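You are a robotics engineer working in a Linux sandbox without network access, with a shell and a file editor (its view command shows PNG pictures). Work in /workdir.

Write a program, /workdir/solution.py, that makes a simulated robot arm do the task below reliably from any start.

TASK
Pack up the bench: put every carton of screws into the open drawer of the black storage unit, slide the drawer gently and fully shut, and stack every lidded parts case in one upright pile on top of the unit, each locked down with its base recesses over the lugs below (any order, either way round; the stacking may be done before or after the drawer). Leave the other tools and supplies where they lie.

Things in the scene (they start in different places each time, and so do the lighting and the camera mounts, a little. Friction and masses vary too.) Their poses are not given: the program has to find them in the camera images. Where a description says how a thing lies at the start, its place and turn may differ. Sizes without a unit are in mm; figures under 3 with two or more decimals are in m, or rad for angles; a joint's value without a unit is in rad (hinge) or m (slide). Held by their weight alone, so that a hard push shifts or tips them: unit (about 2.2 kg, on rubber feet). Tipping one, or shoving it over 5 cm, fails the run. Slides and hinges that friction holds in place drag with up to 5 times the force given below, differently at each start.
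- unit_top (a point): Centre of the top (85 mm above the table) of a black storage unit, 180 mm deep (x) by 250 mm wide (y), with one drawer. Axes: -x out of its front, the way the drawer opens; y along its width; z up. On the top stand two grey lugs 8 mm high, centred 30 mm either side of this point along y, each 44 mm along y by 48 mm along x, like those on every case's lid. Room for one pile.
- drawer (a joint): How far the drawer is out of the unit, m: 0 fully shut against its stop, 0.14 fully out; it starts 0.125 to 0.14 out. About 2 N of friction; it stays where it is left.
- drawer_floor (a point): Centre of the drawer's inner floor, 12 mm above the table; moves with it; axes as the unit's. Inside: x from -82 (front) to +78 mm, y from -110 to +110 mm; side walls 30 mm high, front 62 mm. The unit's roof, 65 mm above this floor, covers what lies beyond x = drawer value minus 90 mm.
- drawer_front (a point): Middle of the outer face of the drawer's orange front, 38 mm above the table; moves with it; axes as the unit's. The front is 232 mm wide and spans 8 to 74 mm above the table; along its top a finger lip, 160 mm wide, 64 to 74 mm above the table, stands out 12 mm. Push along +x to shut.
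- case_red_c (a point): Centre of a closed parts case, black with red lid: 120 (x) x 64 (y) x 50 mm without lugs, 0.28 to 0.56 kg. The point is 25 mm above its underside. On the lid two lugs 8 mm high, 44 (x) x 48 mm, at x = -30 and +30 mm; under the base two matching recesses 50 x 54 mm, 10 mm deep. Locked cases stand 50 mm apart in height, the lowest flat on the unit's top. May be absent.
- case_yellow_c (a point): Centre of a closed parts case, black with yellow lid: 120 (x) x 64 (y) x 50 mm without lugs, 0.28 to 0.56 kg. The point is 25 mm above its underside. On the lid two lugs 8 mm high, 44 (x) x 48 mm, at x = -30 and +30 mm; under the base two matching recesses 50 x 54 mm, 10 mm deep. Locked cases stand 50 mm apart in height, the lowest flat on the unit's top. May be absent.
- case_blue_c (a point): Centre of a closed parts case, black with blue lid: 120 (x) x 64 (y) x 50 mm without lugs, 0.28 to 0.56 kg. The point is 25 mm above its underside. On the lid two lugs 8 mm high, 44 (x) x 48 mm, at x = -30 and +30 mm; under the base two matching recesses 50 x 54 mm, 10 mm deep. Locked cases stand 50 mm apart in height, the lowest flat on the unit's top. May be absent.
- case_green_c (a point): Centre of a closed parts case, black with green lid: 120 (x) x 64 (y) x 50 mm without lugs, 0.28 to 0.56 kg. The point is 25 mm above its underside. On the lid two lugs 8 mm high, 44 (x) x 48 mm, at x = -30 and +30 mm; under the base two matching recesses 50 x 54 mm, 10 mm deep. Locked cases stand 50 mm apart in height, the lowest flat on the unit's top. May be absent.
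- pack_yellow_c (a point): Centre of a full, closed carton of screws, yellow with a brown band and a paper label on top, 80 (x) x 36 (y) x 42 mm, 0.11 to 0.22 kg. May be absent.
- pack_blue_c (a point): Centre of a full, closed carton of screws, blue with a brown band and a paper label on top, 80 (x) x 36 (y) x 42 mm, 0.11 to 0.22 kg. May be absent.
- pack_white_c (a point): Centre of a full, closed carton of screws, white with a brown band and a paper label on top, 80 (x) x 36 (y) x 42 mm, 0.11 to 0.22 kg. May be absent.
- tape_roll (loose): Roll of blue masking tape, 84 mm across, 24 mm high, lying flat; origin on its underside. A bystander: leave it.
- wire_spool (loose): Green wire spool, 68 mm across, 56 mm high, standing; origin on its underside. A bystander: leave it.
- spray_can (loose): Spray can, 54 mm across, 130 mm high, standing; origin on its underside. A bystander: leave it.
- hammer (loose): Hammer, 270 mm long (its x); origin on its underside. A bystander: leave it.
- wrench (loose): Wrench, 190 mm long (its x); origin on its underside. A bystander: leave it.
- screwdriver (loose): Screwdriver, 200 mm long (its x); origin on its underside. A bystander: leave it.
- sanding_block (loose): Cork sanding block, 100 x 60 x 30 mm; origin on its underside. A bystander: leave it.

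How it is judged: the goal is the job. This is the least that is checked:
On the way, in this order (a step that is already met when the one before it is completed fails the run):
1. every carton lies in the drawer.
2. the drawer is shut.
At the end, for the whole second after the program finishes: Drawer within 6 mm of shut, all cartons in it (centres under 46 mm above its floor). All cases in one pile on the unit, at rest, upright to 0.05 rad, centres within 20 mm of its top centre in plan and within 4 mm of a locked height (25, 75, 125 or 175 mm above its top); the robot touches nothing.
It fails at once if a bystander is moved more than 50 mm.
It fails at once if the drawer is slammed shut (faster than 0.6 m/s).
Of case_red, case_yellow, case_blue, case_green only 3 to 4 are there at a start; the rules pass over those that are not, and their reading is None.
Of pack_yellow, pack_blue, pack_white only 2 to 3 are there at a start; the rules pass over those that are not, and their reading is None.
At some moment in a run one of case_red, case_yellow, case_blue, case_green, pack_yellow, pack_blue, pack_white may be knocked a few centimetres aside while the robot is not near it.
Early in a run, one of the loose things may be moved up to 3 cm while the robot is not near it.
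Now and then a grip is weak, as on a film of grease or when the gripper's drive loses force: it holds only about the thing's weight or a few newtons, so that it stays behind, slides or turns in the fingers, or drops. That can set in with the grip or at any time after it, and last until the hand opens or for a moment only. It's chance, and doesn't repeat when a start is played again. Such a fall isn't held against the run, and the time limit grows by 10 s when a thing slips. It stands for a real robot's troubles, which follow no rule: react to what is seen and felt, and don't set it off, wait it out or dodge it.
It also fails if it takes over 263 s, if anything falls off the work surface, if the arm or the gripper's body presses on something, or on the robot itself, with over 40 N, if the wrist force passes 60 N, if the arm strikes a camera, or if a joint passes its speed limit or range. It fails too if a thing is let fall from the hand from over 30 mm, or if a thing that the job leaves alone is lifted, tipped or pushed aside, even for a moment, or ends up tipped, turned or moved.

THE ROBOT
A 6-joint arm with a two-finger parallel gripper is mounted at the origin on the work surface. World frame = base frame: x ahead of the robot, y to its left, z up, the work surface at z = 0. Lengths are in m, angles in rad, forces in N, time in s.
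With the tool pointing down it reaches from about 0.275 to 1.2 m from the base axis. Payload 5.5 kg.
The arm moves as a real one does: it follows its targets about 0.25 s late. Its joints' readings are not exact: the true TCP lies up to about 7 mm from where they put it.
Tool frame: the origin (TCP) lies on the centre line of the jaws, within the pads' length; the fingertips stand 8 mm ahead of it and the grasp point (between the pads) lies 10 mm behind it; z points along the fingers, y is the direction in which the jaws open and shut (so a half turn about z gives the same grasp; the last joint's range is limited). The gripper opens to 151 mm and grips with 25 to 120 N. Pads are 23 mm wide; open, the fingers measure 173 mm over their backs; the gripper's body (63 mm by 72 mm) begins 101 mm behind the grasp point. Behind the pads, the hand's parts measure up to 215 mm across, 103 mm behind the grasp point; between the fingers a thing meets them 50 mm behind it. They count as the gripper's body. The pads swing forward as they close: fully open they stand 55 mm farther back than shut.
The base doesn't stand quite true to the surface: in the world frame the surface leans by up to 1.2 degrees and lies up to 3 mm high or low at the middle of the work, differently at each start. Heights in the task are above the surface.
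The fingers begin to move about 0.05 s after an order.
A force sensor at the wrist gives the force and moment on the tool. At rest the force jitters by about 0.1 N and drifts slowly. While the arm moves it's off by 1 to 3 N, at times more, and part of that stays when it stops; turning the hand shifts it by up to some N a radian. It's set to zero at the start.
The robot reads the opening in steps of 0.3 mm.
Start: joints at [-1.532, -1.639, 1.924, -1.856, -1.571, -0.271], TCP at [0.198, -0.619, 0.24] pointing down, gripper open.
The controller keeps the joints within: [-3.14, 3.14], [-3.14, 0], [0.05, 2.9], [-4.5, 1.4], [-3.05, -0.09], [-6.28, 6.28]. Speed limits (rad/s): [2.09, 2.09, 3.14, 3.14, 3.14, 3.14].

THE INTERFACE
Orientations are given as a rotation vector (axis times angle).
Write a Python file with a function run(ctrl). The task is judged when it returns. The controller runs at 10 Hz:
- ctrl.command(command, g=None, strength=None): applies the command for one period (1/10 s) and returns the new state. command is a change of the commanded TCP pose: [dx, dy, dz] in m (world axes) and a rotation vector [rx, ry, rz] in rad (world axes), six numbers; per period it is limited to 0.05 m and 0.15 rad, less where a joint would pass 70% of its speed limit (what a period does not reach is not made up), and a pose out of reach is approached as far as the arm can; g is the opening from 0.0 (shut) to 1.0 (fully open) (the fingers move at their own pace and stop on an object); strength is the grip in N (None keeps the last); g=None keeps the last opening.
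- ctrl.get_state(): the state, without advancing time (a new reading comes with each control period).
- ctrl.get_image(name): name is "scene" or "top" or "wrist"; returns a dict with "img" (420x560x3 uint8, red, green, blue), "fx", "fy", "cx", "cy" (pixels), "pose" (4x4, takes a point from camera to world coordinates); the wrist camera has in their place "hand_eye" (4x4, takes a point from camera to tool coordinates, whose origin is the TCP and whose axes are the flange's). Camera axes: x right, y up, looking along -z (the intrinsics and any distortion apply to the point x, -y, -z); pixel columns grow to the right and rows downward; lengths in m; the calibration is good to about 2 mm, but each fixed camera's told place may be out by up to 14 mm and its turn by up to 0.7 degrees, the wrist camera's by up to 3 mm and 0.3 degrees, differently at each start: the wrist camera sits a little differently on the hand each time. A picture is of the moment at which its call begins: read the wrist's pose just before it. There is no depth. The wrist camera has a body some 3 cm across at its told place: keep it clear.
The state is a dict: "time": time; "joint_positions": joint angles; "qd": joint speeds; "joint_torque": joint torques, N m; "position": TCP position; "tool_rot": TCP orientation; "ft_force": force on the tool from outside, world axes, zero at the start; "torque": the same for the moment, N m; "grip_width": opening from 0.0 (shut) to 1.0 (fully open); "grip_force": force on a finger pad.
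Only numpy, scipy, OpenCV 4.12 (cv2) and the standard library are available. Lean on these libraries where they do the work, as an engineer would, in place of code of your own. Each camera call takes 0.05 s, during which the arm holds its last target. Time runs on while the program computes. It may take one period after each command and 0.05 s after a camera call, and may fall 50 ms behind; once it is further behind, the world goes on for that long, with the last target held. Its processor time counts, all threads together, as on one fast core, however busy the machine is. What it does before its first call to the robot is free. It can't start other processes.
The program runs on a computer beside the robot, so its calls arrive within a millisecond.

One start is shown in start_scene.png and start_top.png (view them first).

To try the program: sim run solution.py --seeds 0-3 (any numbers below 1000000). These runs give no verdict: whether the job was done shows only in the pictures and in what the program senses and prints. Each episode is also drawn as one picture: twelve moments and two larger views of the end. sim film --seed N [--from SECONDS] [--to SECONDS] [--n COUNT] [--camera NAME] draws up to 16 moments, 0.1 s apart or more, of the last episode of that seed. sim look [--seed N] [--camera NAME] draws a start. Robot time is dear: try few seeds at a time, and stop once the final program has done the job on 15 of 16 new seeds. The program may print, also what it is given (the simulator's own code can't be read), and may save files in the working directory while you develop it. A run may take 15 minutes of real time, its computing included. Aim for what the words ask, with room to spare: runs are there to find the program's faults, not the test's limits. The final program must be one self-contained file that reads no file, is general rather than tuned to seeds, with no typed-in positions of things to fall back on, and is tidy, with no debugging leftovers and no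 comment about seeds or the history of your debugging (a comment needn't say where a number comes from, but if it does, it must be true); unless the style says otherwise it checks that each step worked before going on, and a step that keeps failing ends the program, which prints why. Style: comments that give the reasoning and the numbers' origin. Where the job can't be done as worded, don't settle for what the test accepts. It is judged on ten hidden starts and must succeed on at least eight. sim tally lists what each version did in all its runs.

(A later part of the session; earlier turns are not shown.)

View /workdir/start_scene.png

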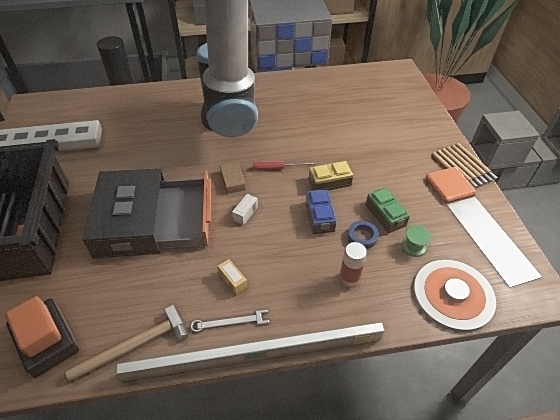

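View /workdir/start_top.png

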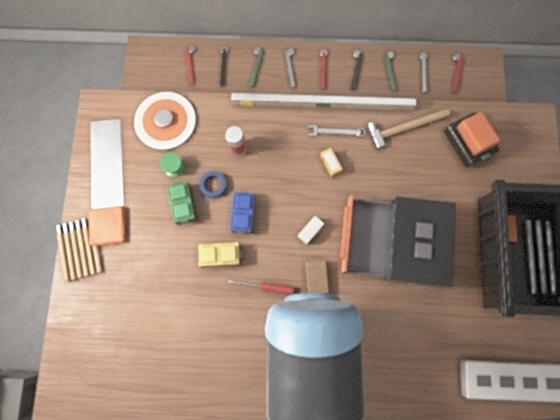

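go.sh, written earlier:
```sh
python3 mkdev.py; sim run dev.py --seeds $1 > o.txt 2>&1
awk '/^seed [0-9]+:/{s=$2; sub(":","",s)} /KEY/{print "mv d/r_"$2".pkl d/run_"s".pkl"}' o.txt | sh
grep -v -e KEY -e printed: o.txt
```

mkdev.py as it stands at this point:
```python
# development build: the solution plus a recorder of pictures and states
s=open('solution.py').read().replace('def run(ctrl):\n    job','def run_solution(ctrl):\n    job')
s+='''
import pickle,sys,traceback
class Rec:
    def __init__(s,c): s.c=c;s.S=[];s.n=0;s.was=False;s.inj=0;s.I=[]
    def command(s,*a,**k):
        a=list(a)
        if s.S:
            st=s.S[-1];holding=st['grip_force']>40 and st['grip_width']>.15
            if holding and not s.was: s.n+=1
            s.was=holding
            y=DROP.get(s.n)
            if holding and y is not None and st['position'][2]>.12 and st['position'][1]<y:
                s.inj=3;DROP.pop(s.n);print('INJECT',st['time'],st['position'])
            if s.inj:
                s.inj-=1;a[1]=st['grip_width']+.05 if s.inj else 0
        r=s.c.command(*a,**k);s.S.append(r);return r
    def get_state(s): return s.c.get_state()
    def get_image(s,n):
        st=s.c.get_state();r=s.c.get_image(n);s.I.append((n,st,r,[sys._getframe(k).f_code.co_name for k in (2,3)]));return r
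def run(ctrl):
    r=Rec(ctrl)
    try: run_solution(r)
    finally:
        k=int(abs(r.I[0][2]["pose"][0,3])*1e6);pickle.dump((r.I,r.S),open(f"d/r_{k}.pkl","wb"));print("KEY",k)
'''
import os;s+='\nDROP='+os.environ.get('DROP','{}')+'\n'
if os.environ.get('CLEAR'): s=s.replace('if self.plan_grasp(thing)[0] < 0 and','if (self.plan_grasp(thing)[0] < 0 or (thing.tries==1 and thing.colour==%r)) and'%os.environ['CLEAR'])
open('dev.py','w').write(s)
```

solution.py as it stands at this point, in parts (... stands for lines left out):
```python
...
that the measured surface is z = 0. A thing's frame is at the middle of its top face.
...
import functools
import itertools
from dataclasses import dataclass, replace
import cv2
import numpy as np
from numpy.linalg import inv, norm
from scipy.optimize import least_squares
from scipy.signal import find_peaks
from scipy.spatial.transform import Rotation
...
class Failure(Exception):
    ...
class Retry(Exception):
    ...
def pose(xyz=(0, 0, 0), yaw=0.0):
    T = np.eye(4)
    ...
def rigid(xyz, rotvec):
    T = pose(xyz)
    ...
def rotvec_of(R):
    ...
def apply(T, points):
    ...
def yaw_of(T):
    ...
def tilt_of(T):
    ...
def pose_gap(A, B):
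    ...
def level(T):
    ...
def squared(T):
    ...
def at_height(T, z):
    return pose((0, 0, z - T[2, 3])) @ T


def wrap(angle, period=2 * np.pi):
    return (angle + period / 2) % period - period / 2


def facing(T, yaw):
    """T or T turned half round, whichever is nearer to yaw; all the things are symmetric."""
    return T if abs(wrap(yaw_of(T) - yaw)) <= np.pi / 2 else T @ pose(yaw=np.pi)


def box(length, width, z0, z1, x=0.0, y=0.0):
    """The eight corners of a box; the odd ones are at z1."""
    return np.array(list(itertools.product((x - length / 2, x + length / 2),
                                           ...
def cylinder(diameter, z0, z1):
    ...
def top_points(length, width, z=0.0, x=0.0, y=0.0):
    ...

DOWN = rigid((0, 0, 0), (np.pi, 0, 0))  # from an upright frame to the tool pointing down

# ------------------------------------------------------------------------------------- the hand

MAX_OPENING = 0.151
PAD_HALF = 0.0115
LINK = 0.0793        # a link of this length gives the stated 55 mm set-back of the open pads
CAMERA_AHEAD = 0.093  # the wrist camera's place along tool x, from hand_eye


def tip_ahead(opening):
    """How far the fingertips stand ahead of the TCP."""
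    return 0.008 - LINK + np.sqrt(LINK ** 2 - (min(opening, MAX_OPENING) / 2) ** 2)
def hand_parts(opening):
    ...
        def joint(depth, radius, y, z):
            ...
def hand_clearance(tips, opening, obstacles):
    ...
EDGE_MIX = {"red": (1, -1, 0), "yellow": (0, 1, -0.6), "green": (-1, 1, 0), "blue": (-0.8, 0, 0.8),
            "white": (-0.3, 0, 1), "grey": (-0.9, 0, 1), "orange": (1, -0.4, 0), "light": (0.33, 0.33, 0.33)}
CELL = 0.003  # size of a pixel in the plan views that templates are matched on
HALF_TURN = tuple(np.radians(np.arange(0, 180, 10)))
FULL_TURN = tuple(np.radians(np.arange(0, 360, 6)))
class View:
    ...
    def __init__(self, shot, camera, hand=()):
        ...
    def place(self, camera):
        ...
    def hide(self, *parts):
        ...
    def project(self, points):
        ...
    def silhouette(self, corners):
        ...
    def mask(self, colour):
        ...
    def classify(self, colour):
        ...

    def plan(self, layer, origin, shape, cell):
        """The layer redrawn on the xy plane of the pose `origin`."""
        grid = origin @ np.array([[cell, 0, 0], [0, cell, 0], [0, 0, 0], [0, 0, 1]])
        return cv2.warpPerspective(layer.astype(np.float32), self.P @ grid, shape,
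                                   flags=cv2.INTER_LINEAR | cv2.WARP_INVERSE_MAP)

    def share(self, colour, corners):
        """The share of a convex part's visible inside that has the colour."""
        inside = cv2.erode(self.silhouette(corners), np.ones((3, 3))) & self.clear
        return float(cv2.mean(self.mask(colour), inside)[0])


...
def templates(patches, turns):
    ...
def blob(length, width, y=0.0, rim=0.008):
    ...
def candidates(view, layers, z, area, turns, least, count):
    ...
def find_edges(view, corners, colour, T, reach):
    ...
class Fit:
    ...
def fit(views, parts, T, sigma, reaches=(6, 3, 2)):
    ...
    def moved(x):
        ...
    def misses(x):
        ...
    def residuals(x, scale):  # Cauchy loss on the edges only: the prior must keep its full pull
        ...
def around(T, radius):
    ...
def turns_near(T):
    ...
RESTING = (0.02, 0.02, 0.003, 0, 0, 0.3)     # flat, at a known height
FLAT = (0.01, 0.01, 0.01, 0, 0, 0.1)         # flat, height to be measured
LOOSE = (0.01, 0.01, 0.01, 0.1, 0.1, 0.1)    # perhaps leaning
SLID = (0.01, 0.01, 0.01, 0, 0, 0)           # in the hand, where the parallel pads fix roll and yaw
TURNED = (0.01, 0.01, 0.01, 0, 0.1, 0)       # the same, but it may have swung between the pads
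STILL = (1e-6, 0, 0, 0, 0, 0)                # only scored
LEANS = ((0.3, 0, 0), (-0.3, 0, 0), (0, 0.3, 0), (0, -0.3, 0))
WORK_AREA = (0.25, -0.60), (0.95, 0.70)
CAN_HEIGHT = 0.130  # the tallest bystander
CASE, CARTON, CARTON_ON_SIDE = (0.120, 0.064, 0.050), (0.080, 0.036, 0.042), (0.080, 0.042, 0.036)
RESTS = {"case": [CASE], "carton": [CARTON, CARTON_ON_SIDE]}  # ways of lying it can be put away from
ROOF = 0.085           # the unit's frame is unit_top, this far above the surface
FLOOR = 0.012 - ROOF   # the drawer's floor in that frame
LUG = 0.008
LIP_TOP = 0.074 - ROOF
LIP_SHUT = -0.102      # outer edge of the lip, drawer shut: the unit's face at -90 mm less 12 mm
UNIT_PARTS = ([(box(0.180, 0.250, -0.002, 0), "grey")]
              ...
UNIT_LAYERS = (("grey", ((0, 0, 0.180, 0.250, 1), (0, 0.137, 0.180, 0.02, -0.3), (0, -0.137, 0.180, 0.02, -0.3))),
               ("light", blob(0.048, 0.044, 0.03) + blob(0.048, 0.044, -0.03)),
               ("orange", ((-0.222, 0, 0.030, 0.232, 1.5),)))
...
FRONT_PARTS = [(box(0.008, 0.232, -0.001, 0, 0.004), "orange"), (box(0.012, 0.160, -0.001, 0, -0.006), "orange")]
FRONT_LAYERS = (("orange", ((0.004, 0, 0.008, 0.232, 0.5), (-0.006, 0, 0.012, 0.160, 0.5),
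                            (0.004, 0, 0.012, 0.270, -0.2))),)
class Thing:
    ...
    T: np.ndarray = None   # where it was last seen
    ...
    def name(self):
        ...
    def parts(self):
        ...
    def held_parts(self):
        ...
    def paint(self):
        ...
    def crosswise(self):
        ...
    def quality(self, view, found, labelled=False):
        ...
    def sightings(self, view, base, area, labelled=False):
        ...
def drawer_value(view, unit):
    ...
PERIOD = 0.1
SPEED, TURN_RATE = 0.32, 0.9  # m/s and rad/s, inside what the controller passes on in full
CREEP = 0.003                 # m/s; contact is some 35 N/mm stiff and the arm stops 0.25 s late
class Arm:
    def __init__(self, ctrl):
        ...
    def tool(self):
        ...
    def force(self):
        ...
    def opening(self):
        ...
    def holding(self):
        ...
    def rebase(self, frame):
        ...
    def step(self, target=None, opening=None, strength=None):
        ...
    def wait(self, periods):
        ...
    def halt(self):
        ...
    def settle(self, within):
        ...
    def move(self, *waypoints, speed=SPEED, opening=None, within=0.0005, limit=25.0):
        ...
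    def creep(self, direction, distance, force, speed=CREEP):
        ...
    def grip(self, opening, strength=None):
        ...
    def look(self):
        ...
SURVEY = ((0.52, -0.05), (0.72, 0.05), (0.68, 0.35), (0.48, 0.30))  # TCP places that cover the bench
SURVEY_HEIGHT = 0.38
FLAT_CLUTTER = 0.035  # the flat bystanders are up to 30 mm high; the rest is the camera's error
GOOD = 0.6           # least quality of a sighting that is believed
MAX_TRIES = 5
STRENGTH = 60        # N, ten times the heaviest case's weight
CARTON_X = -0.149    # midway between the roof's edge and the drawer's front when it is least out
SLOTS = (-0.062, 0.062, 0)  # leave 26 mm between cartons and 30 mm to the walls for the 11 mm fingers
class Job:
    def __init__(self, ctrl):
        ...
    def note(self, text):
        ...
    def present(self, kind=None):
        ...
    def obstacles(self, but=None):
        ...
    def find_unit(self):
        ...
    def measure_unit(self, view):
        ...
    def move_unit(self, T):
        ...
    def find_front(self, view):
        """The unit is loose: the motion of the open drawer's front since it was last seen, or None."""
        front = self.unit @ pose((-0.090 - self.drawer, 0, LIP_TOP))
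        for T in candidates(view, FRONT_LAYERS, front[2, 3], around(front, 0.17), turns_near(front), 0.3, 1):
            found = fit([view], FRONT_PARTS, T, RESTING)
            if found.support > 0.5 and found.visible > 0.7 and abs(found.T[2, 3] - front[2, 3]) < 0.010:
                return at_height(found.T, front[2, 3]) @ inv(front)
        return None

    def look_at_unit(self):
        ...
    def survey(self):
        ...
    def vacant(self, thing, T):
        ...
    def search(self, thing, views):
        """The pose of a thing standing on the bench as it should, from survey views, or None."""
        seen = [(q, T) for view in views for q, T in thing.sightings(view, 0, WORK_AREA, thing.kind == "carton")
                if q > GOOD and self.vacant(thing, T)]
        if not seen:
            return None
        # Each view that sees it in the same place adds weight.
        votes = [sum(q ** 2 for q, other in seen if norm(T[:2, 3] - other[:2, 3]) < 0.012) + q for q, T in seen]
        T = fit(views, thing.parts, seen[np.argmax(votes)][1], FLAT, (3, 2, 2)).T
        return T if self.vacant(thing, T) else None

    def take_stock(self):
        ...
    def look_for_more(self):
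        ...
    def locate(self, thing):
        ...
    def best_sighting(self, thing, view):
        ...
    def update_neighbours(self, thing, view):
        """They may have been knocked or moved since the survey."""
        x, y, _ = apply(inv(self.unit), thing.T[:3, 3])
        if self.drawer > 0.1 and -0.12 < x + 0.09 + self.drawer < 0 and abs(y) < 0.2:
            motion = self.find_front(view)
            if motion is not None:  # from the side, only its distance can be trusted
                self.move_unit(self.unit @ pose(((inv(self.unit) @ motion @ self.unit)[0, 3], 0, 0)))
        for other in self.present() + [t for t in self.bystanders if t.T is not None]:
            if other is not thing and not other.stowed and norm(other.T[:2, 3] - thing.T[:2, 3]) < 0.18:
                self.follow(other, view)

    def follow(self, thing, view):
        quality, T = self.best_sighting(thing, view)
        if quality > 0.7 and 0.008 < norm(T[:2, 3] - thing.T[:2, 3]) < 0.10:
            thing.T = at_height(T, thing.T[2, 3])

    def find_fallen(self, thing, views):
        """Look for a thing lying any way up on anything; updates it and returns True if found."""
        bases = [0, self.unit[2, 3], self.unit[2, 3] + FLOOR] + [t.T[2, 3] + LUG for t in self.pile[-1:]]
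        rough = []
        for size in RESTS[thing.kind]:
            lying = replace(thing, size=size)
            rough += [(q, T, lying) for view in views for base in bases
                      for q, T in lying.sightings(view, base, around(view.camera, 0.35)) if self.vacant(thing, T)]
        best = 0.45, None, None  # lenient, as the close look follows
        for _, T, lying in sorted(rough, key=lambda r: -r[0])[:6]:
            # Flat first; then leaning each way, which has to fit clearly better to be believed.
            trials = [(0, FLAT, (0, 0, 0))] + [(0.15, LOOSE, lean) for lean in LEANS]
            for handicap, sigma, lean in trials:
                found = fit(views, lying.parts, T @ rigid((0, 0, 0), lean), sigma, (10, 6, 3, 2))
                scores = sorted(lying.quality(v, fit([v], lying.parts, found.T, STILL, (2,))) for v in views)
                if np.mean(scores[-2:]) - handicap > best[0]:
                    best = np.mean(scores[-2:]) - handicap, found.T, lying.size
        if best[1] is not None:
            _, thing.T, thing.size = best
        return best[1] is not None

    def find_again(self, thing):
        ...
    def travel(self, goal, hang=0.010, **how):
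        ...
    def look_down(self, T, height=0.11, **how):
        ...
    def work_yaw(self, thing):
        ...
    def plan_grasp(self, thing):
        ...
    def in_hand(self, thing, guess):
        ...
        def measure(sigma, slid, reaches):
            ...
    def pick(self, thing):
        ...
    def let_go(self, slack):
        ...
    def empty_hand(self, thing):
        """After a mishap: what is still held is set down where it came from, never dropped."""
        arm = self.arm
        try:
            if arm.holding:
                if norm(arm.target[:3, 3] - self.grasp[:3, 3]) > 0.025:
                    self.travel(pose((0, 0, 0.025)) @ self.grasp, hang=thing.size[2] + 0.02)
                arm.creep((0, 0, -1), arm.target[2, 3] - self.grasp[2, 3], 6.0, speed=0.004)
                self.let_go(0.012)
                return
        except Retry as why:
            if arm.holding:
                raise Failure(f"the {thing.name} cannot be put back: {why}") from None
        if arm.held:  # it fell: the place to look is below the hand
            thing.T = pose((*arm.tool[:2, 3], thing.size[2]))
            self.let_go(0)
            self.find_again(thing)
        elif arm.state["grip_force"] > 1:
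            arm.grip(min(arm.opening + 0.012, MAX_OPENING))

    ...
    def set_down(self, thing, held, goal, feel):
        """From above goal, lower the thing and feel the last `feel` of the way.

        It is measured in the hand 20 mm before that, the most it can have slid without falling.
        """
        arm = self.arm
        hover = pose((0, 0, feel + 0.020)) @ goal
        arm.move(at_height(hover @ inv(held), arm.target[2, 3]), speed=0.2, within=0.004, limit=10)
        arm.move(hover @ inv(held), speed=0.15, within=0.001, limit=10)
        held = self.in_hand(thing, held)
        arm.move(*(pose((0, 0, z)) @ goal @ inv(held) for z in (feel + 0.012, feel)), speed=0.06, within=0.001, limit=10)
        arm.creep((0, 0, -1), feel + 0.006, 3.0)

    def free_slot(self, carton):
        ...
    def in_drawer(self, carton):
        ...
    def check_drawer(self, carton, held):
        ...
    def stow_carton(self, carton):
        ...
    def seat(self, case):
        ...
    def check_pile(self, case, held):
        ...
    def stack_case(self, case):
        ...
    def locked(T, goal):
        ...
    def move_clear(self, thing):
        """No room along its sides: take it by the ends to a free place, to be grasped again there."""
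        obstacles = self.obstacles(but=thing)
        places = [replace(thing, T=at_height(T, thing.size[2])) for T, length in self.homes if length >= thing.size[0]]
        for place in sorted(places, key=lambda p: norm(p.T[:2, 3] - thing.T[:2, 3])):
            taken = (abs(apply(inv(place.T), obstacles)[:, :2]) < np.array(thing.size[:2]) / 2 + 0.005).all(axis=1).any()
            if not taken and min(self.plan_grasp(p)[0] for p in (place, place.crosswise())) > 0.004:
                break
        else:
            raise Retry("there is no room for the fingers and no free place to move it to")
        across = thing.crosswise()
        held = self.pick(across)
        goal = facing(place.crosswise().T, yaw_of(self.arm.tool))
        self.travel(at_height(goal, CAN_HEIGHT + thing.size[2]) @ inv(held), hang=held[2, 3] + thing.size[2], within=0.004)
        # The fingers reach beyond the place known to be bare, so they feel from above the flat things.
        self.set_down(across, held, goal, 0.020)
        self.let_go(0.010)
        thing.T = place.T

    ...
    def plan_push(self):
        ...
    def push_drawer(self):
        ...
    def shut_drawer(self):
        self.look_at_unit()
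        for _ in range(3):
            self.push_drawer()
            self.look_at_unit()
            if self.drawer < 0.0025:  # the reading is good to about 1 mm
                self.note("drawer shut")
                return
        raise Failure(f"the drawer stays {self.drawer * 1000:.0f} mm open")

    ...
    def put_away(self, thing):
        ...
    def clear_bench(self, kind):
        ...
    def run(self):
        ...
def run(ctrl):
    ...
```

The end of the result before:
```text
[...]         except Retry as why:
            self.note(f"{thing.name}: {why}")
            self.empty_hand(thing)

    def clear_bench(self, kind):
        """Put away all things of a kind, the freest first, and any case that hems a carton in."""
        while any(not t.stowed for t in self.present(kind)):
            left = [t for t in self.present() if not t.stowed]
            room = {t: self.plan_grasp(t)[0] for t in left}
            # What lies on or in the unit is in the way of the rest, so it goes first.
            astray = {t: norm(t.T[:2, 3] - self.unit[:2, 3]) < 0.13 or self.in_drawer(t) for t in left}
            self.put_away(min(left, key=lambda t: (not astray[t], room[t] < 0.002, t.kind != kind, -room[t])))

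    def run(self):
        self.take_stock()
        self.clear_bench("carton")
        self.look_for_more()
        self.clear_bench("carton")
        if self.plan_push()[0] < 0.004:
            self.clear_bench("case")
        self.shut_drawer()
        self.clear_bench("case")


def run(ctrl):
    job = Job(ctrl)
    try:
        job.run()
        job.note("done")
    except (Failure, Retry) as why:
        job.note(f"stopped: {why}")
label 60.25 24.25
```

```bash
cd /workdir; python3 - <<'E'
exec(open('ed.py').read())
rep('''    def share(self''','''    def along_sight(self, T, z):
        """T slid along its line of sight to the known height z."""
        ray = T[:3, 3] - self.camera[:3, 3]
        return pose(ray * (z - T[2, 3]) / ray[2]) @ T

    def share(self''')
cut("        if quality > 0.7 and 0.008","    def find_fallen",'''        if quality > GOOD:
            T = view.along_sight(T, thing.T[2, 3])
            if 0.006 < norm(T[:2, 3] - thing.T[:2, 3]) < 0.10:
                thing.T = T

''')
rep('''        for other in self.present() + [t for t in self.bystanders if t.T is not None]:
''','''        for missed in (t for t in self.bystanders if t.T is None):
            quality, T = self.best_sighting(replace(missed, T=at_height(thing.T, missed.size[2])), view)
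            if quality > GOOD:
                missed.T = T
        for other in self.present() + [t for t in self.bystanders if t.T is not None]:
''')
rep('''        T = fit(views, thing.parts, seen[np.argmax(votes)][1], FLAT, (3, 2, 2)).T
        return''','''        T = seen[np.argmax(votes)][1]
        if thing.kind == "cylinder":  # its wall blurs the near edge, so its height is not left free
            return fit(views, thing.parts, at_height(T, thing.size[2]), (0.01, 0.01, 0, 0, 0, 0)).T
        T = fit(views, thing.parts, T, FLAT, (3, 2, 2)).T
        return''')
rep("at_height(found.T, front[2, 3]) @ inv(front)","view.along_sight(found.T, front[2, 3]) @ inv(front)")
save()
E
sed -n 358,620p solution.py
```

```bash
cd /workdir; sed -n 620,868p solution.py; awk 'length>120{print FILENAME": "FNR": "length}' solution.py
```

```text
    return tuple(np.radians(2 * round(np.degrees(yaw_of(T)) / 2) + np.arange(-16, 17, 4)))


# ----------------------------------------------------------------------------------- the things

# Sigmas for fit().
RESTING = (0.02, 0.02, 0.003, 0, 0, 0.3)     # flat, at a known height
FLAT = (0.01, 0.01, 0.01, 0, 0, 0.1)         # flat, height to be measured
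LOOSE = (0.01, 0.01, 0.01, 0.1, 0.1, 0.1)    # perhaps leaning
SLID = (0.01, 0.01, 0.01, 0, 0, 0)           # in the hand, where the parallel pads fix roll and yaw
TURNED = (0.01, 0.01, 0.01, 0, 0.1, 0)       # the same, but it may have swung between the pads
STILL = (1e-6, 0, 0, 0, 0, 0)                # only scored
LEANS = ((0.3, 0, 0), (-0.3, 0, 0), (0, 0.3, 0), (0, -0.3, 0))
WORK_AREA = (0.25, -0.60), (0.95, 0.70)

CAN_HEIGHT = 0.130  # the tallest bystander
CASE, CARTON, CARTON_ON_SIDE = (0.120, 0.064, 0.050), (0.080, 0.036, 0.042), (0.080, 0.042, 0.036)
RESTS = {"case": [CASE], "carton": [CARTON, CARTON_ON_SIDE]}  # ways of lying it can be put away from

ROOF = 0.085           # the unit's frame is unit_top, this far above the surface
FLOOR = 0.012 - ROOF   # the drawer's floor in that frame
LUG = 0.008
LIP_TOP = 0.074 - ROOF
LIP_SHUT = -0.102      # outer edge of the lip, drawer shut: the unit's face at -90 mm less 12 mm
UNIT_PARTS = ([(box(0.180, 0.250, -0.002, 0), "grey")]
              + [(np.vstack([box(0.048, 0.044, 0, 0.005, y=y), box(0.044, 0.040, 0.005, LUG, y=y)]), "light")
                 for y in (-0.03, 0.03)])
UNIT_LAYERS = (("grey", ((0, 0, 0.180, 0.250, 1), (0, 0.137, 0.180, 0.02, -0.3), (0, -0.137, 0.180, 0.02, -0.3))),
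               ("light", blob(0.048, 0.044, 0.03) + blob(0.048, 0.044, -0.03)),
               ("orange", ((-0.222, 0, 0.030, 0.232, 1.5),)))
# The tops of the drawer's front and lip, from the middle of the front's outer upper edge.
FRONT_PARTS = [(box(0.008, 0.232, -0.001, 0, 0.004), "orange"), (box(0.012, 0.160, -0.001, 0, -0.006), "orange")]
FRONT_LAYERS = (("orange", ((0.004, 0, 0.008, 0.232, 0.5), (-0.006, 0, 0.012, 0.160, 0.5),
                            (0.004, 0, 0.012, 0.270, -0.2))),)


@dataclass(eq=False)
class Thing:
    kind: str              # "case", "carton" or, for a tall bystander, "cylinder"
    colour: str
    size: tuple            # length, width and height as it lies
    T: np.ndarray = None   # where it was last seen
    confirmed: bool = False  # seen from close by
    stowed: bool = False
    tries: int = 0

    @property
    def name(self):
        return f"{self.colour} {self.kind}"

    @property
    def parts(self):
        """What shows the colour: all of a carton; of a case the lid, 5 mm thick in the pictures."""
        length, width, height = self.size
        if self.kind == "cylinder":
            return [(cylinder(width, -0.002, 0), self.colour)]
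        return [(box(length, width, -0.005 if self.kind == "case" else -height, 0), self.colour)]

    @property
    def held_parts(self):
        """The fingers hide half the outline, so a carton's top face and label (60 x 24 mm) help out."""
        if self.kind == "case":
            return self.parts
        label = [] if self.colour == "white" or self.size != CARTON else [(box(0.060, 0.024, 0, 0), "light")]
        return self.parts + [(box(*self.size[:2], 0, 0), self.colour)] + label

    @property
    def paint(self):
        return self.name if self.kind == "carton" and self.colour != "white" else self.colour

    def crosswise(self):
        """The same thing described with its length as the width, for a grasp by the ends."""
        length, width, height = self.size
        return replace(self, size=(width, length, height), T=self.T @ pose(yaw=np.pi / 2))

    def quality(self, view, found, labelled=False):
        """0 to 1: how well the outline and the colour of the top face bear a fit out."""
        top = apply(found.T, self.parts[0][0][1::2])
        painted = 0.82 if self.size == CARTON_ON_SIDE else 1  # the brown band shows on the side
        quality = found.support * min(view.share(self.paint, top) / painted, 1) * min(found.visible / 0.75, 1)
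        if labelled:
            quality *= min(2 * view.share("white", apply(found.T, box(0.050, 0.018, 0, 0))), 1)
        return quality

    def sightings(self, view, base, area, labelled=False):
        """(quality, pose) of whatever looks like this thing lying at height `base` within the area."""
        z = base + self.size[2]
        scale, turns, count = (0.88, (0,), 6) if self.kind == "cylinder" else (1, HALF_TURN, 3)
        layers = [(self.paint, blob(scale * self.size[0], scale * self.size[1]))]
        for T in candidates(view, layers, z, area, turns, 0.25, count):
            found = fit([view], self.parts, T, RESTING)
            if abs(found.T[2, 3] - z) < 0.018:
                yield self.quality(view, found, labelled), found.T


def drawer_value(view, unit):
    """How far the drawer is out, from the lip's outer edge as seen from above the unit."""
    start, step = LIP_SHUT - 0.155, 0.0005
    strip = unit @ pose((start, -0.07, LIP_TOP)), (360, 280), step
    redness = np.median(view.plan(view.img @ np.array(EDGE_MIX["orange"]), *strip), axis=0)
    orange = view.plan(view.mask("orange"), *strip).mean(axis=0)
    rise = redness[6:] - redness[:-6]
    # The outermost step up that has orange behind it; the groove behind the lip makes another.
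    for i in find_peaks(rise, height=14)[0]:
        if orange[i + 6:i + 30].mean() > 0.25:
            return LIP_SHUT - (start + (i + 3) * step)
    raise Failure("the drawer's lip cannot be seen")


# -------------------------------------------------------------------------------------- the arm

PERIOD = 0.1
SPEED, TURN_RATE = 0.32, 0.9  # m/s and rad/s, inside what the controller passes on in full
CREEP = 0.003                 # m/s; contact is some 35 N/mm stiff and the arm stops 0.25 s late


class Arm:
    def __init__(self, ctrl):
        self.ctrl = ctrl
        self.state = ctrl.get_state()
        self.bench = np.eye(4)  # the bench frame in the base frame
        self.target = self.tool
        self.held = None        # width of the thing in the hand

    @property
    def tool(self):
        return inv(self.bench) @ rigid(self.state["position"], self.state["tool_rot"])

    @property
    def force(self):
        return np.array(self.state["ft_force"])

    @property
    def opening(self):
        return self.state["grip_width"] * MAX_OPENING

    @property
    def holding(self):
        return bool(self.held) and self.opening > self.held - 0.008 and self.state["grip_force"] > 0.2

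    def rebase(self, frame):
        self.bench, self.target = self.bench @ frame, inv(frame) @ self.target

    def step(self, target=None, opening=None, strength=None):
        target = self.target if target is None else target
        old, new = self.bench @ self.target, self.bench @ target
        change = np.r_[new[:3, 3] - old[:3, 3], rotvec_of(new @ inv(old))]
        self.state = self.ctrl.command(change, None if opening is None else opening / MAX_OPENING, strength)
        self.target = target

    def wait(self, periods):
        for _ in range(periods):
            self.step()

    def halt(self):
        """Stop where the arm is now rather than where it was heading."""
        lag = self.tool[:3, 3] - self.target[:3, 3]
        for _ in range(2):  # in halves: the lag may exceed one period's limit
            self.step(pose(lag / 2) @ self.target)

    def settle(self, within):
        """Wait until the arm is within `within` of its target or has stopped short of it."""
        for _ in range(20):
            before = self.tool
            if pose_gap(before, self.target) < within:
                return
            self.step()
            if pose_gap(before, self.tool) < 0.0001:
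                break
        # A load leaves it 0.6 mm short. More means the controller clipped a step: make that up.
        if pose_gap(self.tool, self.target) > 0.0015:
            wanted, self.target = self.target, self.tool
            self.move(wanted, speed=0.1, within=None)
            self.wait(7)
            if pose_gap(self.tool, wanted) > 0.005:
                raise Retry("the arm does not reach its target")

    def move(self, *waypoints, speed=SPEED, opening=None, within=0.0005, limit=25.0):
        """Run through the waypoints with rounded corners, watching the force and the grip.

        The fingers go to `opening` only once they are above everything on the bench.
        """
        poses = (self.target,) + waypoints
        shifts = np.array([b[:3, 3] - a[:3, 3] for a, b in zip(poses, poses[1:])])
        turns = np.array([rotvec_of(b @ inv(a)) for a, b in zip(poses, poses[1:])])
        periods = np.ceil(np.maximum(norm(shifts, axis=1) / speed, norm(turns, axis=1) / TURN_RATE) / PERIOD + 1e-9)
        # Constant rates along each leg, smoothed over half a second to keep the acceleration low.
        rates = np.repeat(np.diag(1 / periods), periods.astype(int), axis=0)
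        window = np.array([1, 2, 2, 2, 1]) / 8
        progress = np.cumsum([np.convolve(leg, window) for leg in rates.T], axis=1).T
        start, rest = self.target, self.force
        for shares in progress:
            T = pose(start[:3, 3] + shares @ shifts)
            turned = Rotation.from_matrix(start[:3, :3])
            for turn in Rotation.from_rotvec(shares[:, None] * turns):
                turned = turn * turned
            T[:3, :3] = turned.as_matrix()
            self.step(T, opening if self.tool[2, 3] > CAN_HEIGHT else None)
            if norm(self.force - rest) > limit and norm(self.force) > norm(rest):
                self.halt()
                raise Retry("the hand ran into something")
            if self.held and not self.holding:
                self.halt()
                raise Retry("it slipped out of the fingers")
        if within:
            self.settle(within)

    def creep(self, direction, distance, force, speed=CREEP):
        """Feel forward until the resistance rises by `force`; True if it did within the distance."""
        direction, rest = np.asarray(direction, float), self.force
        for _ in range(int(np.ceil(distance / (speed * PERIOD)))):
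            self.step(pose(direction * speed * PERIOD) @ self.target)
            if (rest - self.force) @ direction > force:
                self.step(pose(self.tool[:3, 3] - self.target[:3, 3]) @ self.target)
                return True
        self.wait(2)
        return False

    def grip(self, opening, strength=None):
        """Order the fingers and wait until they stand still."""
        self.step(opening=opening, strength=strength)
        for _ in range(25):
            before = self.opening
            self.step()
            if abs(self.opening - before) < 0.0005:
                return

    def look(self):
        self.state = self.ctrl.get_state()
        tool = self.tool
        shot = self.ctrl.get_image("wrist")
        return View(shot, tool @ shot["hand_eye"], [apply(tool, part) for part in hand_parts(self.opening)])


# -------------------------------------------------------------------------------------- the job

SURVEY = ((0.52, -0.05), (0.72, 0.05), (0.68, 0.35), (0.48, 0.30))  # TCP places that cover the bench
SURVEY_HEIGHT = 0.38
FLAT_CLUTTER = 0.035  # the flat bystanders are up to 30 mm high; the rest is the camera's error
GOOD = 0.6           # least quality of a sighting that is believed
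MAX_TRIES = 5
STRENGTH = 60        # N, ten times the heaviest case's weight
CARTON_X = -0.149    # midway between the roof's edge and the drawer's front when it is least out
SLOTS = (-0.062, 0.062, 0)  # leave 26 mm between cartons and 30 mm to the walls for the 11 mm fingers


class Job:
    def __init__(self, ctrl):
        self.ctrl, self.arm = ctrl, Arm(ctrl)
        self.things = ([Thing("case", c, CASE) for c in ("red", "yellow", "green", "blue")]
                       + [Thing("carton", c, CARTON) for c in ("yellow", "blue", "white")])
        self.bystanders = [Thing("cylinder", "grey", (0.054, 0.054, CAN_HEIGHT)),  # spray can
                           Thing("cylinder", "green", (0.068, 0.068, 0.056))]      # wire spool
        self.unit = None
        self.drawer = None     # how far it is out
        self.lugs_known = False  # measured well enough to stack on
        self.pile = []
        self.homes = []        # (pose, length) of the things as first found: places known to be bare
        self.grasp = None      # the tool's pose when it last took hold
        self.jaw_offset = 0.0  # where along tool y the camera sees the middle of the jaws

    def note(self, text):
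        print(f"{self.arm.state['time']:5.1f} s  {text}")
```

```text
        print(f"{self.arm.state['time']:5.1f} s  {text}")

    def present(self, kind=None):
        return [t for t in self.things if t.T is not None and kind in (None, t.kind)]

    # ---- what is where

    def obstacles(self, but=None):
        """Points on the tops of everything taller than the flat bystanders."""
        front = -0.086 - self.drawer
        unit = [top_points(0.180, 0.250), top_points(0.048, 0.104, LUG),
                top_points(0.008, 0.232, LIP_TOP, front), top_points(0.012, 0.160, LIP_TOP, front - 0.010)]
        unit += [top_points(self.drawer, 0.003, FLOOR + 0.030, -0.090 - self.drawer / 2, y) for y in (-0.1115, 0.1115)]
        points = [apply(self.unit, np.vstack(unit))]
        points += [apply(t.T, top_points(*t.size[:2], LUG * (t.kind == "case"))) for t in self.present()
                   if but is None or t.name != but.name]
        points += [apply(t.T, t.parts[0][0]) for t in self.bystanders if t.T is not None]
        return np.vstack(points)

    def find_unit(self):
        """Roughly, in the top camera; good enough to aim the wrist camera at it."""
        shot = self.ctrl.get_image("top")
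        for T in candidates(View(shot, shot["pose"]), UNIT_LAYERS, ROOF, WORK_AREA, FULL_TURN, 1.0, 1):
            return T
        raise Failure("the storage unit cannot be seen")

    def measure_unit(self, view):
        """Update the unit's pose and the drawer's value from a view above the unit."""
        T, parts = self.unit, UNIT_PARTS[:1]
        if not self.pile:  # the lugs are in sight
            T = next(candidates(view, UNIT_LAYERS, T[2, 3], around(T, 0.3), turns_near(T), 1.0, 1), T)
            parts = UNIT_PARTS
        found = fit([view], parts, T, FLAT, (8, 4, 2, 2))
        if found.support < 0.4:
            raise Failure("the unit's outline cannot be measured")
        self.move_unit(found.T)
        self.drawer = max(drawer_value(view, self.unit), 0)

    def move_unit(self, T):
        for carton in self.present("carton"):
            if carton.stowed:
                carton.T = T @ inv(self.unit) @ carton.T
        self.unit = T

    def find_front(self, view):
        """The unit is loose: the motion of the open drawer's front since it was last seen, or None."""
        front = self.unit @ pose((-0.090 - self.drawer, 0, LIP_TOP))
        for T in candidates(view, FRONT_LAYERS, front[2, 3], around(front, 0.17), turns_near(front), 0.3, 1):
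            found = fit([view], FRONT_PARTS, T, RESTING)
            if found.support > 0.5 and found.visible > 0.7 and abs(found.T[2, 3] - front[2, 3]) < 0.010:
                return view.along_sight(found.T, front[2, 3]) @ inv(front)
        return None

    def look_at_unit(self):
        """Measured with the hand turned as for stacking, so that the camera's error drops out."""
        top = self.pile[-1].T[2, 3] if self.pile else ROOF
        T = at_height(facing(self.unit @ pose(yaw=np.pi / 2), 0), top) @ pose((0.02, 0, 0))
        self.measure_unit(self.look_down(T, 0.14, opening=MAX_OPENING))
        self.lugs_known = True

    def survey(self):
        views = []
        for x, y in SURVEY:
            self.travel(pose((x, y, SURVEY_HEIGHT)) @ DOWN, opening=MAX_OPENING, within=0.002)
            views.append(self.arm.look())
        return views

    def vacant(self, thing, T):
        """False for a carton where another thing lies, whose lid or label can pass for it."""
        return thing.kind != "carton" or not any(
            (abs(apply(inv(other.T), T[:3, 3])) < (other.size[0] / 2, other.size[1] / 2, 0.025)).all()
            for other in self.present() if other.name != thing.name)

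    def search(self, thing, views):
        """The pose of a thing standing on the bench as it should, from survey views, or None."""
        seen = [(q, T) for view in views for q, T in thing.sightings(view, 0, WORK_AREA, thing.kind == "carton")
                if q > GOOD and self.vacant(thing, T)]
        if not seen:
            return None
        # Each view that sees it in the same place adds weight.
        votes = [sum(q ** 2 for q, other in seen if norm(T[:2, 3] - other[:2, 3]) < 0.012) + q for q, T in seen]
        T = seen[np.argmax(votes)][1]
        if thing.kind == "cylinder":  # its wall blurs the near edge, so its height is not left free
            return fit(views, thing.parts, at_height(T, thing.size[2]), (0.01, 0.01, 0, 0, 0, 0)).T
        T = fit(views, thing.parts, T, FLAT, (3, 2, 2)).T
        return T if self.vacant(thing, T) else None

    def take_stock(self):
        """Find everything and make the measured surface the frame of all later poses."""
        self.unit = self.find_unit()
        above = pose((*self.unit[:2, 3], 0.32)) @ DOWN
        self.arm.move(at_height(self.arm.target, 0.32), above)
        views = [self.arm.look()]
        self.measure_unit(views[0])
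        views += self.survey()
        for thing in self.things:
            thing.T = self.search(thing, views)
        feet = np.array([t.T[:3, 3] - (0, 0, t.size[2]) for t in self.present()] + [self.unit[:3, 3] - (0, 0, ROOF)])
        # A plane through their feet; the two extra rows keep a slope that they do not show near zero.
        rows = np.vstack([np.c_[feet[:, :2], np.ones(len(feet))], [[0.08, 0, 0], [0, 0.08, 0]]])
        heights = np.r_[feet[:, 2], 0, 0]
        a, b, c = least_squares(lambda p: (rows @ p - heights) / 0.001, np.zeros(3), loss="soft_l1").x
        frame = rigid((0, 0, c), (b, -a, 0))
        self.arm.rebase(frame)
        self.unit = level(inv(frame) @ self.unit)
        for thing in self.present():
            thing.T = at_height(level(inv(frame) @ thing.T), thing.size[2])
            self.homes.append((thing.T, thing.size[0]))
        for view in views:
            view.place(inv(frame) @ view.camera)
        for bystander in self.bystanders:
            bystander.T = self.search(bystander, views)
        self.note("found " + ", ".join(t.name for t in self.present()))

    def look_for_more(self):
        """Survey again for colours not found so far, which a neighbour may have hidden."""
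        absent = [t for t in self.things if t.T is None]
        views = self.survey() if absent else []
        for thing in absent:
            thing.T = self.search(thing, views)
        for kind, least in (("case", 3), ("carton", 2)):
            if len(self.present(kind)) < least:
                raise Failure(f"fewer than {least} {kind}s can be found")

    def locate(self, thing):
        """Measure the thing from close above, following it if it has moved. False if it is not there."""
        for _ in range(3):
            aim = facing(thing.T, self.work_yaw(thing))
            view = self.look_down(aim, opening=thing.size[1] + 0.018)
            if tilt_of(aim) > 0.03:
                found = fit([view], thing.parts, aim, LOOSE)
                quality, T, sigma = thing.quality(view, found), found.T, LOOSE
            else:
                ways = [(*self.best_sighting(replace(thing, size=size), view), size) for size in RESTS[thing.kind]]
                quality, T, thing.size = max(ways, key=lambda way: way[0] + 0.1 * (way[2] == thing.size))
                sigma = FLAT
            if quality < (0.5 if thing.confirmed else GOOD):
                return False
            thing.T = fit([view], thing.parts, T, sigma, (2, 2)).T
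            if norm(thing.T[:2, 3] - aim[:2, 3]) < 0.02:
                thing.confirmed = True
                self.update_neighbours(thing, view)
                return True
        return False

    def best_sighting(self, thing, view):
        seen = thing.sightings(view, thing.T[2, 3] - thing.size[2], around(thing.T, 0.16))
        return max(((q, T) for q, T in seen if self.vacant(thing, T)), key=lambda s: s[0], default=(0, None))

    def update_neighbours(self, thing, view):
        """They may have been knocked or moved since the survey."""
        x, y, _ = apply(inv(self.unit), thing.T[:3, 3])
        if self.drawer > 0.1 and -0.12 < x + 0.09 + self.drawer < 0 and abs(y) < 0.2:
            motion = self.find_front(view)
            if motion is not None:  # from the side, only its distance can be trusted
                self.move_unit(self.unit @ pose(((inv(self.unit) @ motion @ self.unit)[0, 3], 0, 0)))
        for missed in (t for t in self.bystanders if t.T is None):
            quality, T = self.best_sighting(replace(missed, T=at_height(thing.T, missed.size[2])), view)
            if quality > GOOD:
                missed.T = T
        for other in self.present() + [t for t in self.bystanders if t.T is not None]:
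            if other is not thing and not other.stowed and norm(other.T[:2, 3] - thing.T[:2, 3]) < 0.18:
                self.follow(other, view)

    def follow(self, thing, view):
        quality, T = self.best_sighting(thing, view)
        if quality > GOOD:
            T = view.along_sight(T, thing.T[2, 3])
            if 0.006 < norm(T[:2, 3] - thing.T[:2, 3]) < 0.10:
                thing.T = T

    def find_fallen(self, thing, views):
        """Look for a thing lying any way up on anything; updates it and returns True if found."""
        bases = [0, self.unit[2, 3], self.unit[2, 3] + FLOOR] + [t.T[2, 3] + LUG for t in self.pile[-1:]]
        rough = []
        for size in RESTS[thing.kind]:
            lying = replace(thing, size=size)
            rough += [(q, T, lying) for view in views for base in bases
                      for q, T in lying.sightings(view, base, around(view.camera, 0.35)) if self.vacant(thing, T)]
        best = 0.45, None, None  # lenient, as the close look follows
        for _, T, lying in sorted(rough, key=lambda r: -r[0])[:6]:
            # Flat first; then leaning each way, which has to fit clearly better to be believed.
            trials = [(0, FLAT, (0, 0, 0))] + [(0.15, LOOSE, lean) for lean in LEANS]
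            for handicap, sigma, lean in trials:
                found = fit(views, lying.parts, T @ rigid((0, 0, 0), lean), sigma, (10, 6, 3, 2))
                scores = sorted(lying.quality(v, fit([v], lying.parts, found.T, STILL, (2,))) for v in views)
                if np.mean(scores[-2:]) - handicap > best[0]:
                    best = np.mean(scores[-2:]) - handicap, found.T, lying.size
        if best[1] is not None:
            _, thing.T, thing.size = best
        return best[1] is not None

    def find_again(self, thing):
        """Two views where it was lost, then the whole bench."""
        views = [self.look_down(pose((*thing.T[:2, 3] + shift, 0.05)), 0.25, opening=MAX_OPENING, within=0.001)
                 for shift in ((0.06, -0.05), (0.06, 0.05))]
        if self.find_fallen(thing, views) or self.find_fallen(thing, self.survey()):
            return
        if thing.confirmed:
            raise Failure(f"the {thing.name} cannot be found lying in a way it can be picked up")
        self.note(f"what looked like a {thing.name} is none")
        thing.T = None

    # ---- getting about

    def travel(self, goal, hang=0.010, **how):
        """Go up, across and down, with all that hangs `hang` below the TCP clear of the way."""
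        here = self.arm.target
        a, b = here[:2, 3], goal[:2, 3]
        z = CAN_HEIGHT + 0.02
        if self.pile:
            along = np.clip((self.unit[:2, 3] - a) @ (b - a) / max((b - a) @ (b - a), 1e-9), 0, 1)
            if norm(a + along * (b - a) - self.unit[:2, 3]) < 0.20:  # the pile's and the hand's half sizes
                z = max(z, self.pile[-1].T[2, 3] + LUG + 0.02)
        z += hang
        route = [at_height(T, z + 0.015) for T in (here, goal) if T[2, 3] < z]  # 15 mm for the rounded corner
        self.arm.move(*route, goal, **how)

    def look_down(self, T, height=0.11, **how):
        """A view from right above T, which hides its side faces and keeps the fingers out of the way."""
        goal = level(T) @ pose((0.03 - CAMERA_AHEAD, 0, height)) @ DOWN
        self.travel(at_height(goal, max(goal[2, 3], CAN_HEIGHT + 0.035)), **how)
        return self.arm.look()

    def work_yaw(self, thing):
        """The hand's turn for setting a thing down: along the lugs, or camera away from the pile."""
        yaw = yaw_of(self.unit)
        return yaw + np.pi if thing.kind == "carton" else wrap(yaw + np.pi / 2, np.pi)

    # ---- picking

    def plan_grasp(self, thing):
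        """(clearance, pose of the fingertips, opening) of the best grasp across the thing's width."""
        T = squared(facing(thing.T, self.work_yaw(thing)))
        obstacles = self.obstacles(but=thing)
        obstacles = obstacles[norm(obstacles[:, :2] - T[:2, 3], axis=1) < 0.16]
        options = []
        shifts = np.linspace(-0.36, 0.36, 9) * thing.size[0]
        for shift, slack, depth in itertools.product(shifts, (0.018, 0.011), (0.020, 0.015, 0.011)):
            tips, opening = T @ pose((shift, 0, -depth)), thing.size[1] + slack
            gap = hand_clearance(tips, opening, obstacles)
            # 8 mm of room is plenty; beyond that prefer a central, wide and deep grasp.
            merit = min(gap, 0.008) - 0.12 * abs(shift) + 0.5 * slack + 0.4 * depth
            options.append((merit, gap, tips, opening))
        return max(options, key=lambda option: option[0])[1:]

    def in_hand(self, thing, guess):
        """The held thing's pose in the tool frame, measured; it may have slid down since the guess."""
        view, tool = self.arm.look(), self.arm.tool
solution.py: 951: 121
solution.py: 1056: 121
solution.py: 1064: 123
```

```bash
cd /workdir; python3 - <<'E'
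exec(open('ed.py').read())
rep('''def facing(T, yaw):
    """T or T turned half round, whichever is nearer to yaw; all the things are symmetric."""
    return T if abs(wrap(yaw_of(T) - yaw)) <= np.pi / 2 else''','''def facing(T, yaw, leeway=0.0):
    """T or T turned half round, whichever is nearer to yaw; all the things are symmetric."""
    return T if abs(wrap(yaw_of(T) - yaw)) <= np.pi / 2 + leeway else''')
rep("        T = squared(facing(thing.T, self.work_yaw(thing)))\n","        # The leeway keeps the turn it was measured with; half round, the camera's error would double.\n        T = squared(facing(thing.T, self.work_yaw(thing), leeway=0.35))\n")
rep('''            thing.T = fit([view], thing.parts, T, sigma, (2, 2)).T
            if norm(thing.T[:2, 3] - aim[:2, 3]) < 0.02:''','''            thing.T = facing(fit([view], thing.parts, T, sigma, (2, 2)).T, yaw_of(aim))
            if norm(thing.T[:2, 3] - aim[:2, 3]) < 0.02 and abs(yaw_of(inv(aim) @ thing.T)) < 0.3:''')
rep('''        route = [at_height(T, z + 0.015) for T in (here, goal) if T[2, 3] < z]  # 15 mm for the rounded corner
        self.arm.move(*route, goal, **how)
''','''        up, down = ([at_height(T, z + 0.015)] * bool(T[2, 3] < z) for T in (here, goal))  # 15 mm for the corner
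        # All working turns lie within 180 degrees of 45; staying in there keeps the last joint from winding up.
        yaws = wrap(np.array([yaw_of(here), yaw_of(goal)]) - np.pi / 4) + np.pi / 4
        across = []
        if np.ptp(yaws) > 0.9 * np.pi:
            across = [pose((*(a + b) / 2, max(z + 0.015, here[2, 3], goal[2, 3])), yaws.mean()) @ DOWN]
        self.arm.move(*up, *across, *down, goal, **how)
''')
cut("        T = at_height(facing(self.unit @ pose(yaw=np.pi / 2), 0), top)","    def survey",'''        T = at_height(facing(self.unit @ pose(yaw=np.pi / 2), 0), top)
        for shift, height in ((0.02, 0.14), (0.04, 0.22)):  # the second view is for glare in the first
            if self.measure_unit(self.look_down(T @ pose((shift, 0, 0)), height, opening=MAX_OPENING)):
                self.lugs_known = True
                return
        raise Failure("the unit and its drawer cannot be measured")

''')
rep('''        if found.support < 0.4:
            raise Failure("the unit's outline cannot be measured")
        self.move_unit(found.T)
        self.drawer = max(drawer_value(view, self.unit), 0)
''','''        value = drawer_value(view, found.T)
        if found.support < 0.4 or value is None:
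            return False
        self.move_unit(found.T)
        self.drawer = max(value, 0)
        return True
''')
rep("from a view above the unit.\"\"\"","from a view above the unit; False if it fails.\"\"\"")
rep('''    raise Failure("the drawer's lip cannot be seen")''','''    return None''')
rep("as seen from above the unit.","as seen from above the unit, or None.")
rep("        self.measure_unit(views[0])\n","        if not self.measure_unit(views[0]):\n            self.look_at_unit()\n")
rep("Look for a thing lying any way up on anything; updates it and returns True if found.","Look for it, flat or leaning, on the bench, unit, drawer floor or pile; True if found.")
rep('''never dropped."""
        arm = self.arm
''','''never dropped."""
        arm = self.arm
        arm.wait(2)  # lets the fingers show whether they still hold it
''')
rep("# the flat bystanders are up to 30 mm high; the rest is the camera's error","# the sanding block's 30 mm, plus the camera's error in height")
rep("# the reading is good to about 1 mm","# against its stop it reads 0 to 0.5 mm")
rep('''        arm.move(*(pose((0, 0, z)) @ goal @ inv(held) for z in (feel + 0.012, feel)), speed=0.06, within=0.001, limit=10)
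''','''        approach = [pose((0, 0, z)) @ goal @ inv(held) for z in (feel + 0.012, feel)]
        arm.move(*approach, speed=0.06, within=0.001, limit=10)
''')
rep('''            taken = (abs(apply(inv(place.T), obstacles)[:, :2]) < np.array(thing.size[:2]) / 2 + 0.005).all(axis=1).any()
            if not taken and''','''            covered = abs(apply(inv(place.T), obstacles)[:, :2]) < np.array(thing.size[:2]) / 2 + 0.005
            if not covered.all(axis=1).any() and''')
rep('''        self.travel(at_height(goal, CAN_HEIGHT + thing.size[2]) @ inv(held), hang=held[2, 3] + thing.size[2], within=0.004)
''','''        above = at_height(goal, CAN_HEIGHT + 0.025 + thing.size[2])
        self.travel(above @ inv(held), hang=held[2, 3] + thing.size[2], within=0.004)
''')
rep('''UNIT_PARTS = (''','''# The roof and the lugs; in the pictures the top 3 mm of a lug are stepped in by about 2 mm.
UNIT_PARTS = (''')
rep('''UNIT_LAYERS = (''','''# Its template: a grey roof that ends at both sides, two light lugs, the orange front drawn out.
UNIT_LAYERS = (''')
rep("LEANS = ((0.3, 0, 0), (-0.3, 0, 0), (0, 0.3, 0), (0, -0.3, 0))\nWORK_AREA = (0.25, -0.60), (0.95, 0.70)\n","\nLEANS = ((0.3, 0, 0), (-0.3, 0, 0), (0, 0.3, 0), (0, -0.3, 0))  # first guesses for a fallen thing\nWORK_AREA = (0.25, -0.60), (0.95, 0.70)  # the corners of the part of the bench that is searched\n")
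rep('''    kind: str              # "case", "carton" or, for a tall bystander, "cylinder"
    colour: str
    size: tuple            # length, width and height as it lies
    T: np.ndarray = None   # where''','''    kind: str                # "case", "carton" or, for a tall bystander, "cylinder"
    colour: str
    size: tuple              # length, width and height as it lies
    T: np.ndarray = None     # where''')
cut("        self.drawer = None ","    def note",'''        self.drawer = None       # how far it is out
        self.lugs_known = False  # the unit is measured well enough to stack on
        self.pile = []
        self.homes = []          # (pose, length) of the things as first found: places with no bystander
        self.grasp = None        # the tool's pose when it last took hold
        self.jaw_offset = 0.0    # where along tool y the camera sees the middle of the jaws

''')
rep("LINK = 0.0793        #","LINK = 0.0793         #")
save()
s=open('mkdev.py').read()
s=s.replace("open('dev.py'","""if os.environ.get('STACK'): s=s.replace('if self.plan_push()[0] < 0.004:','if True:')
open('dev.py'""")
open('mkdev.py','w').write(s)
E
awk 'length>120{print FNR": "length}' solution.py; STACK=1 sh go.sh 23,24
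```

```text
seed 23: ran (170.16 s, 4.71 s of it while the program computed)
  peaks (forces smoothed over 0.04 s; joint_speed as a share of its limit): {'wrist_N': 16.04, 'joint_speed': 0.44}
     10.8 s  found yellow case, green case, blue case, yellow carton, blue carton, white carton
     37.0 s  blue carton put away
     59.5 s  yellow carton put away
     80.0 s  white carton put away
    109.5 s  yellow case put away
    129.9 s  green case put away
    151.3 s  blue case put away
    168.8 s  drawer shut
    168.8 s  done
seed 24: ran (171.31 s, 5.01 s of it while the program computed)
  peaks (forces smoothed over 0.04 s; joint_speed as a share of its limit): {'wrist_N': 20.94, 'joint_speed': 0.51}
     10.7 s  found yellow case, green case, blue case, yellow carton, blue carton, white carton
     36.9 s  blue carton put away
     56.9 s  white carton put away
     76.5 s  yellow carton put away
    110.1 s  green case put away
    130.0 s  yellow case put away
    151.5 s  blue case put away
    170.0 s  drawer shut
    170.0 s  done
seed 23 drawn, picture: /workdir/pics/film_54_23.png
seed 24 drawn, picture: /workdir/pics/film_54_24.png
2 run
```

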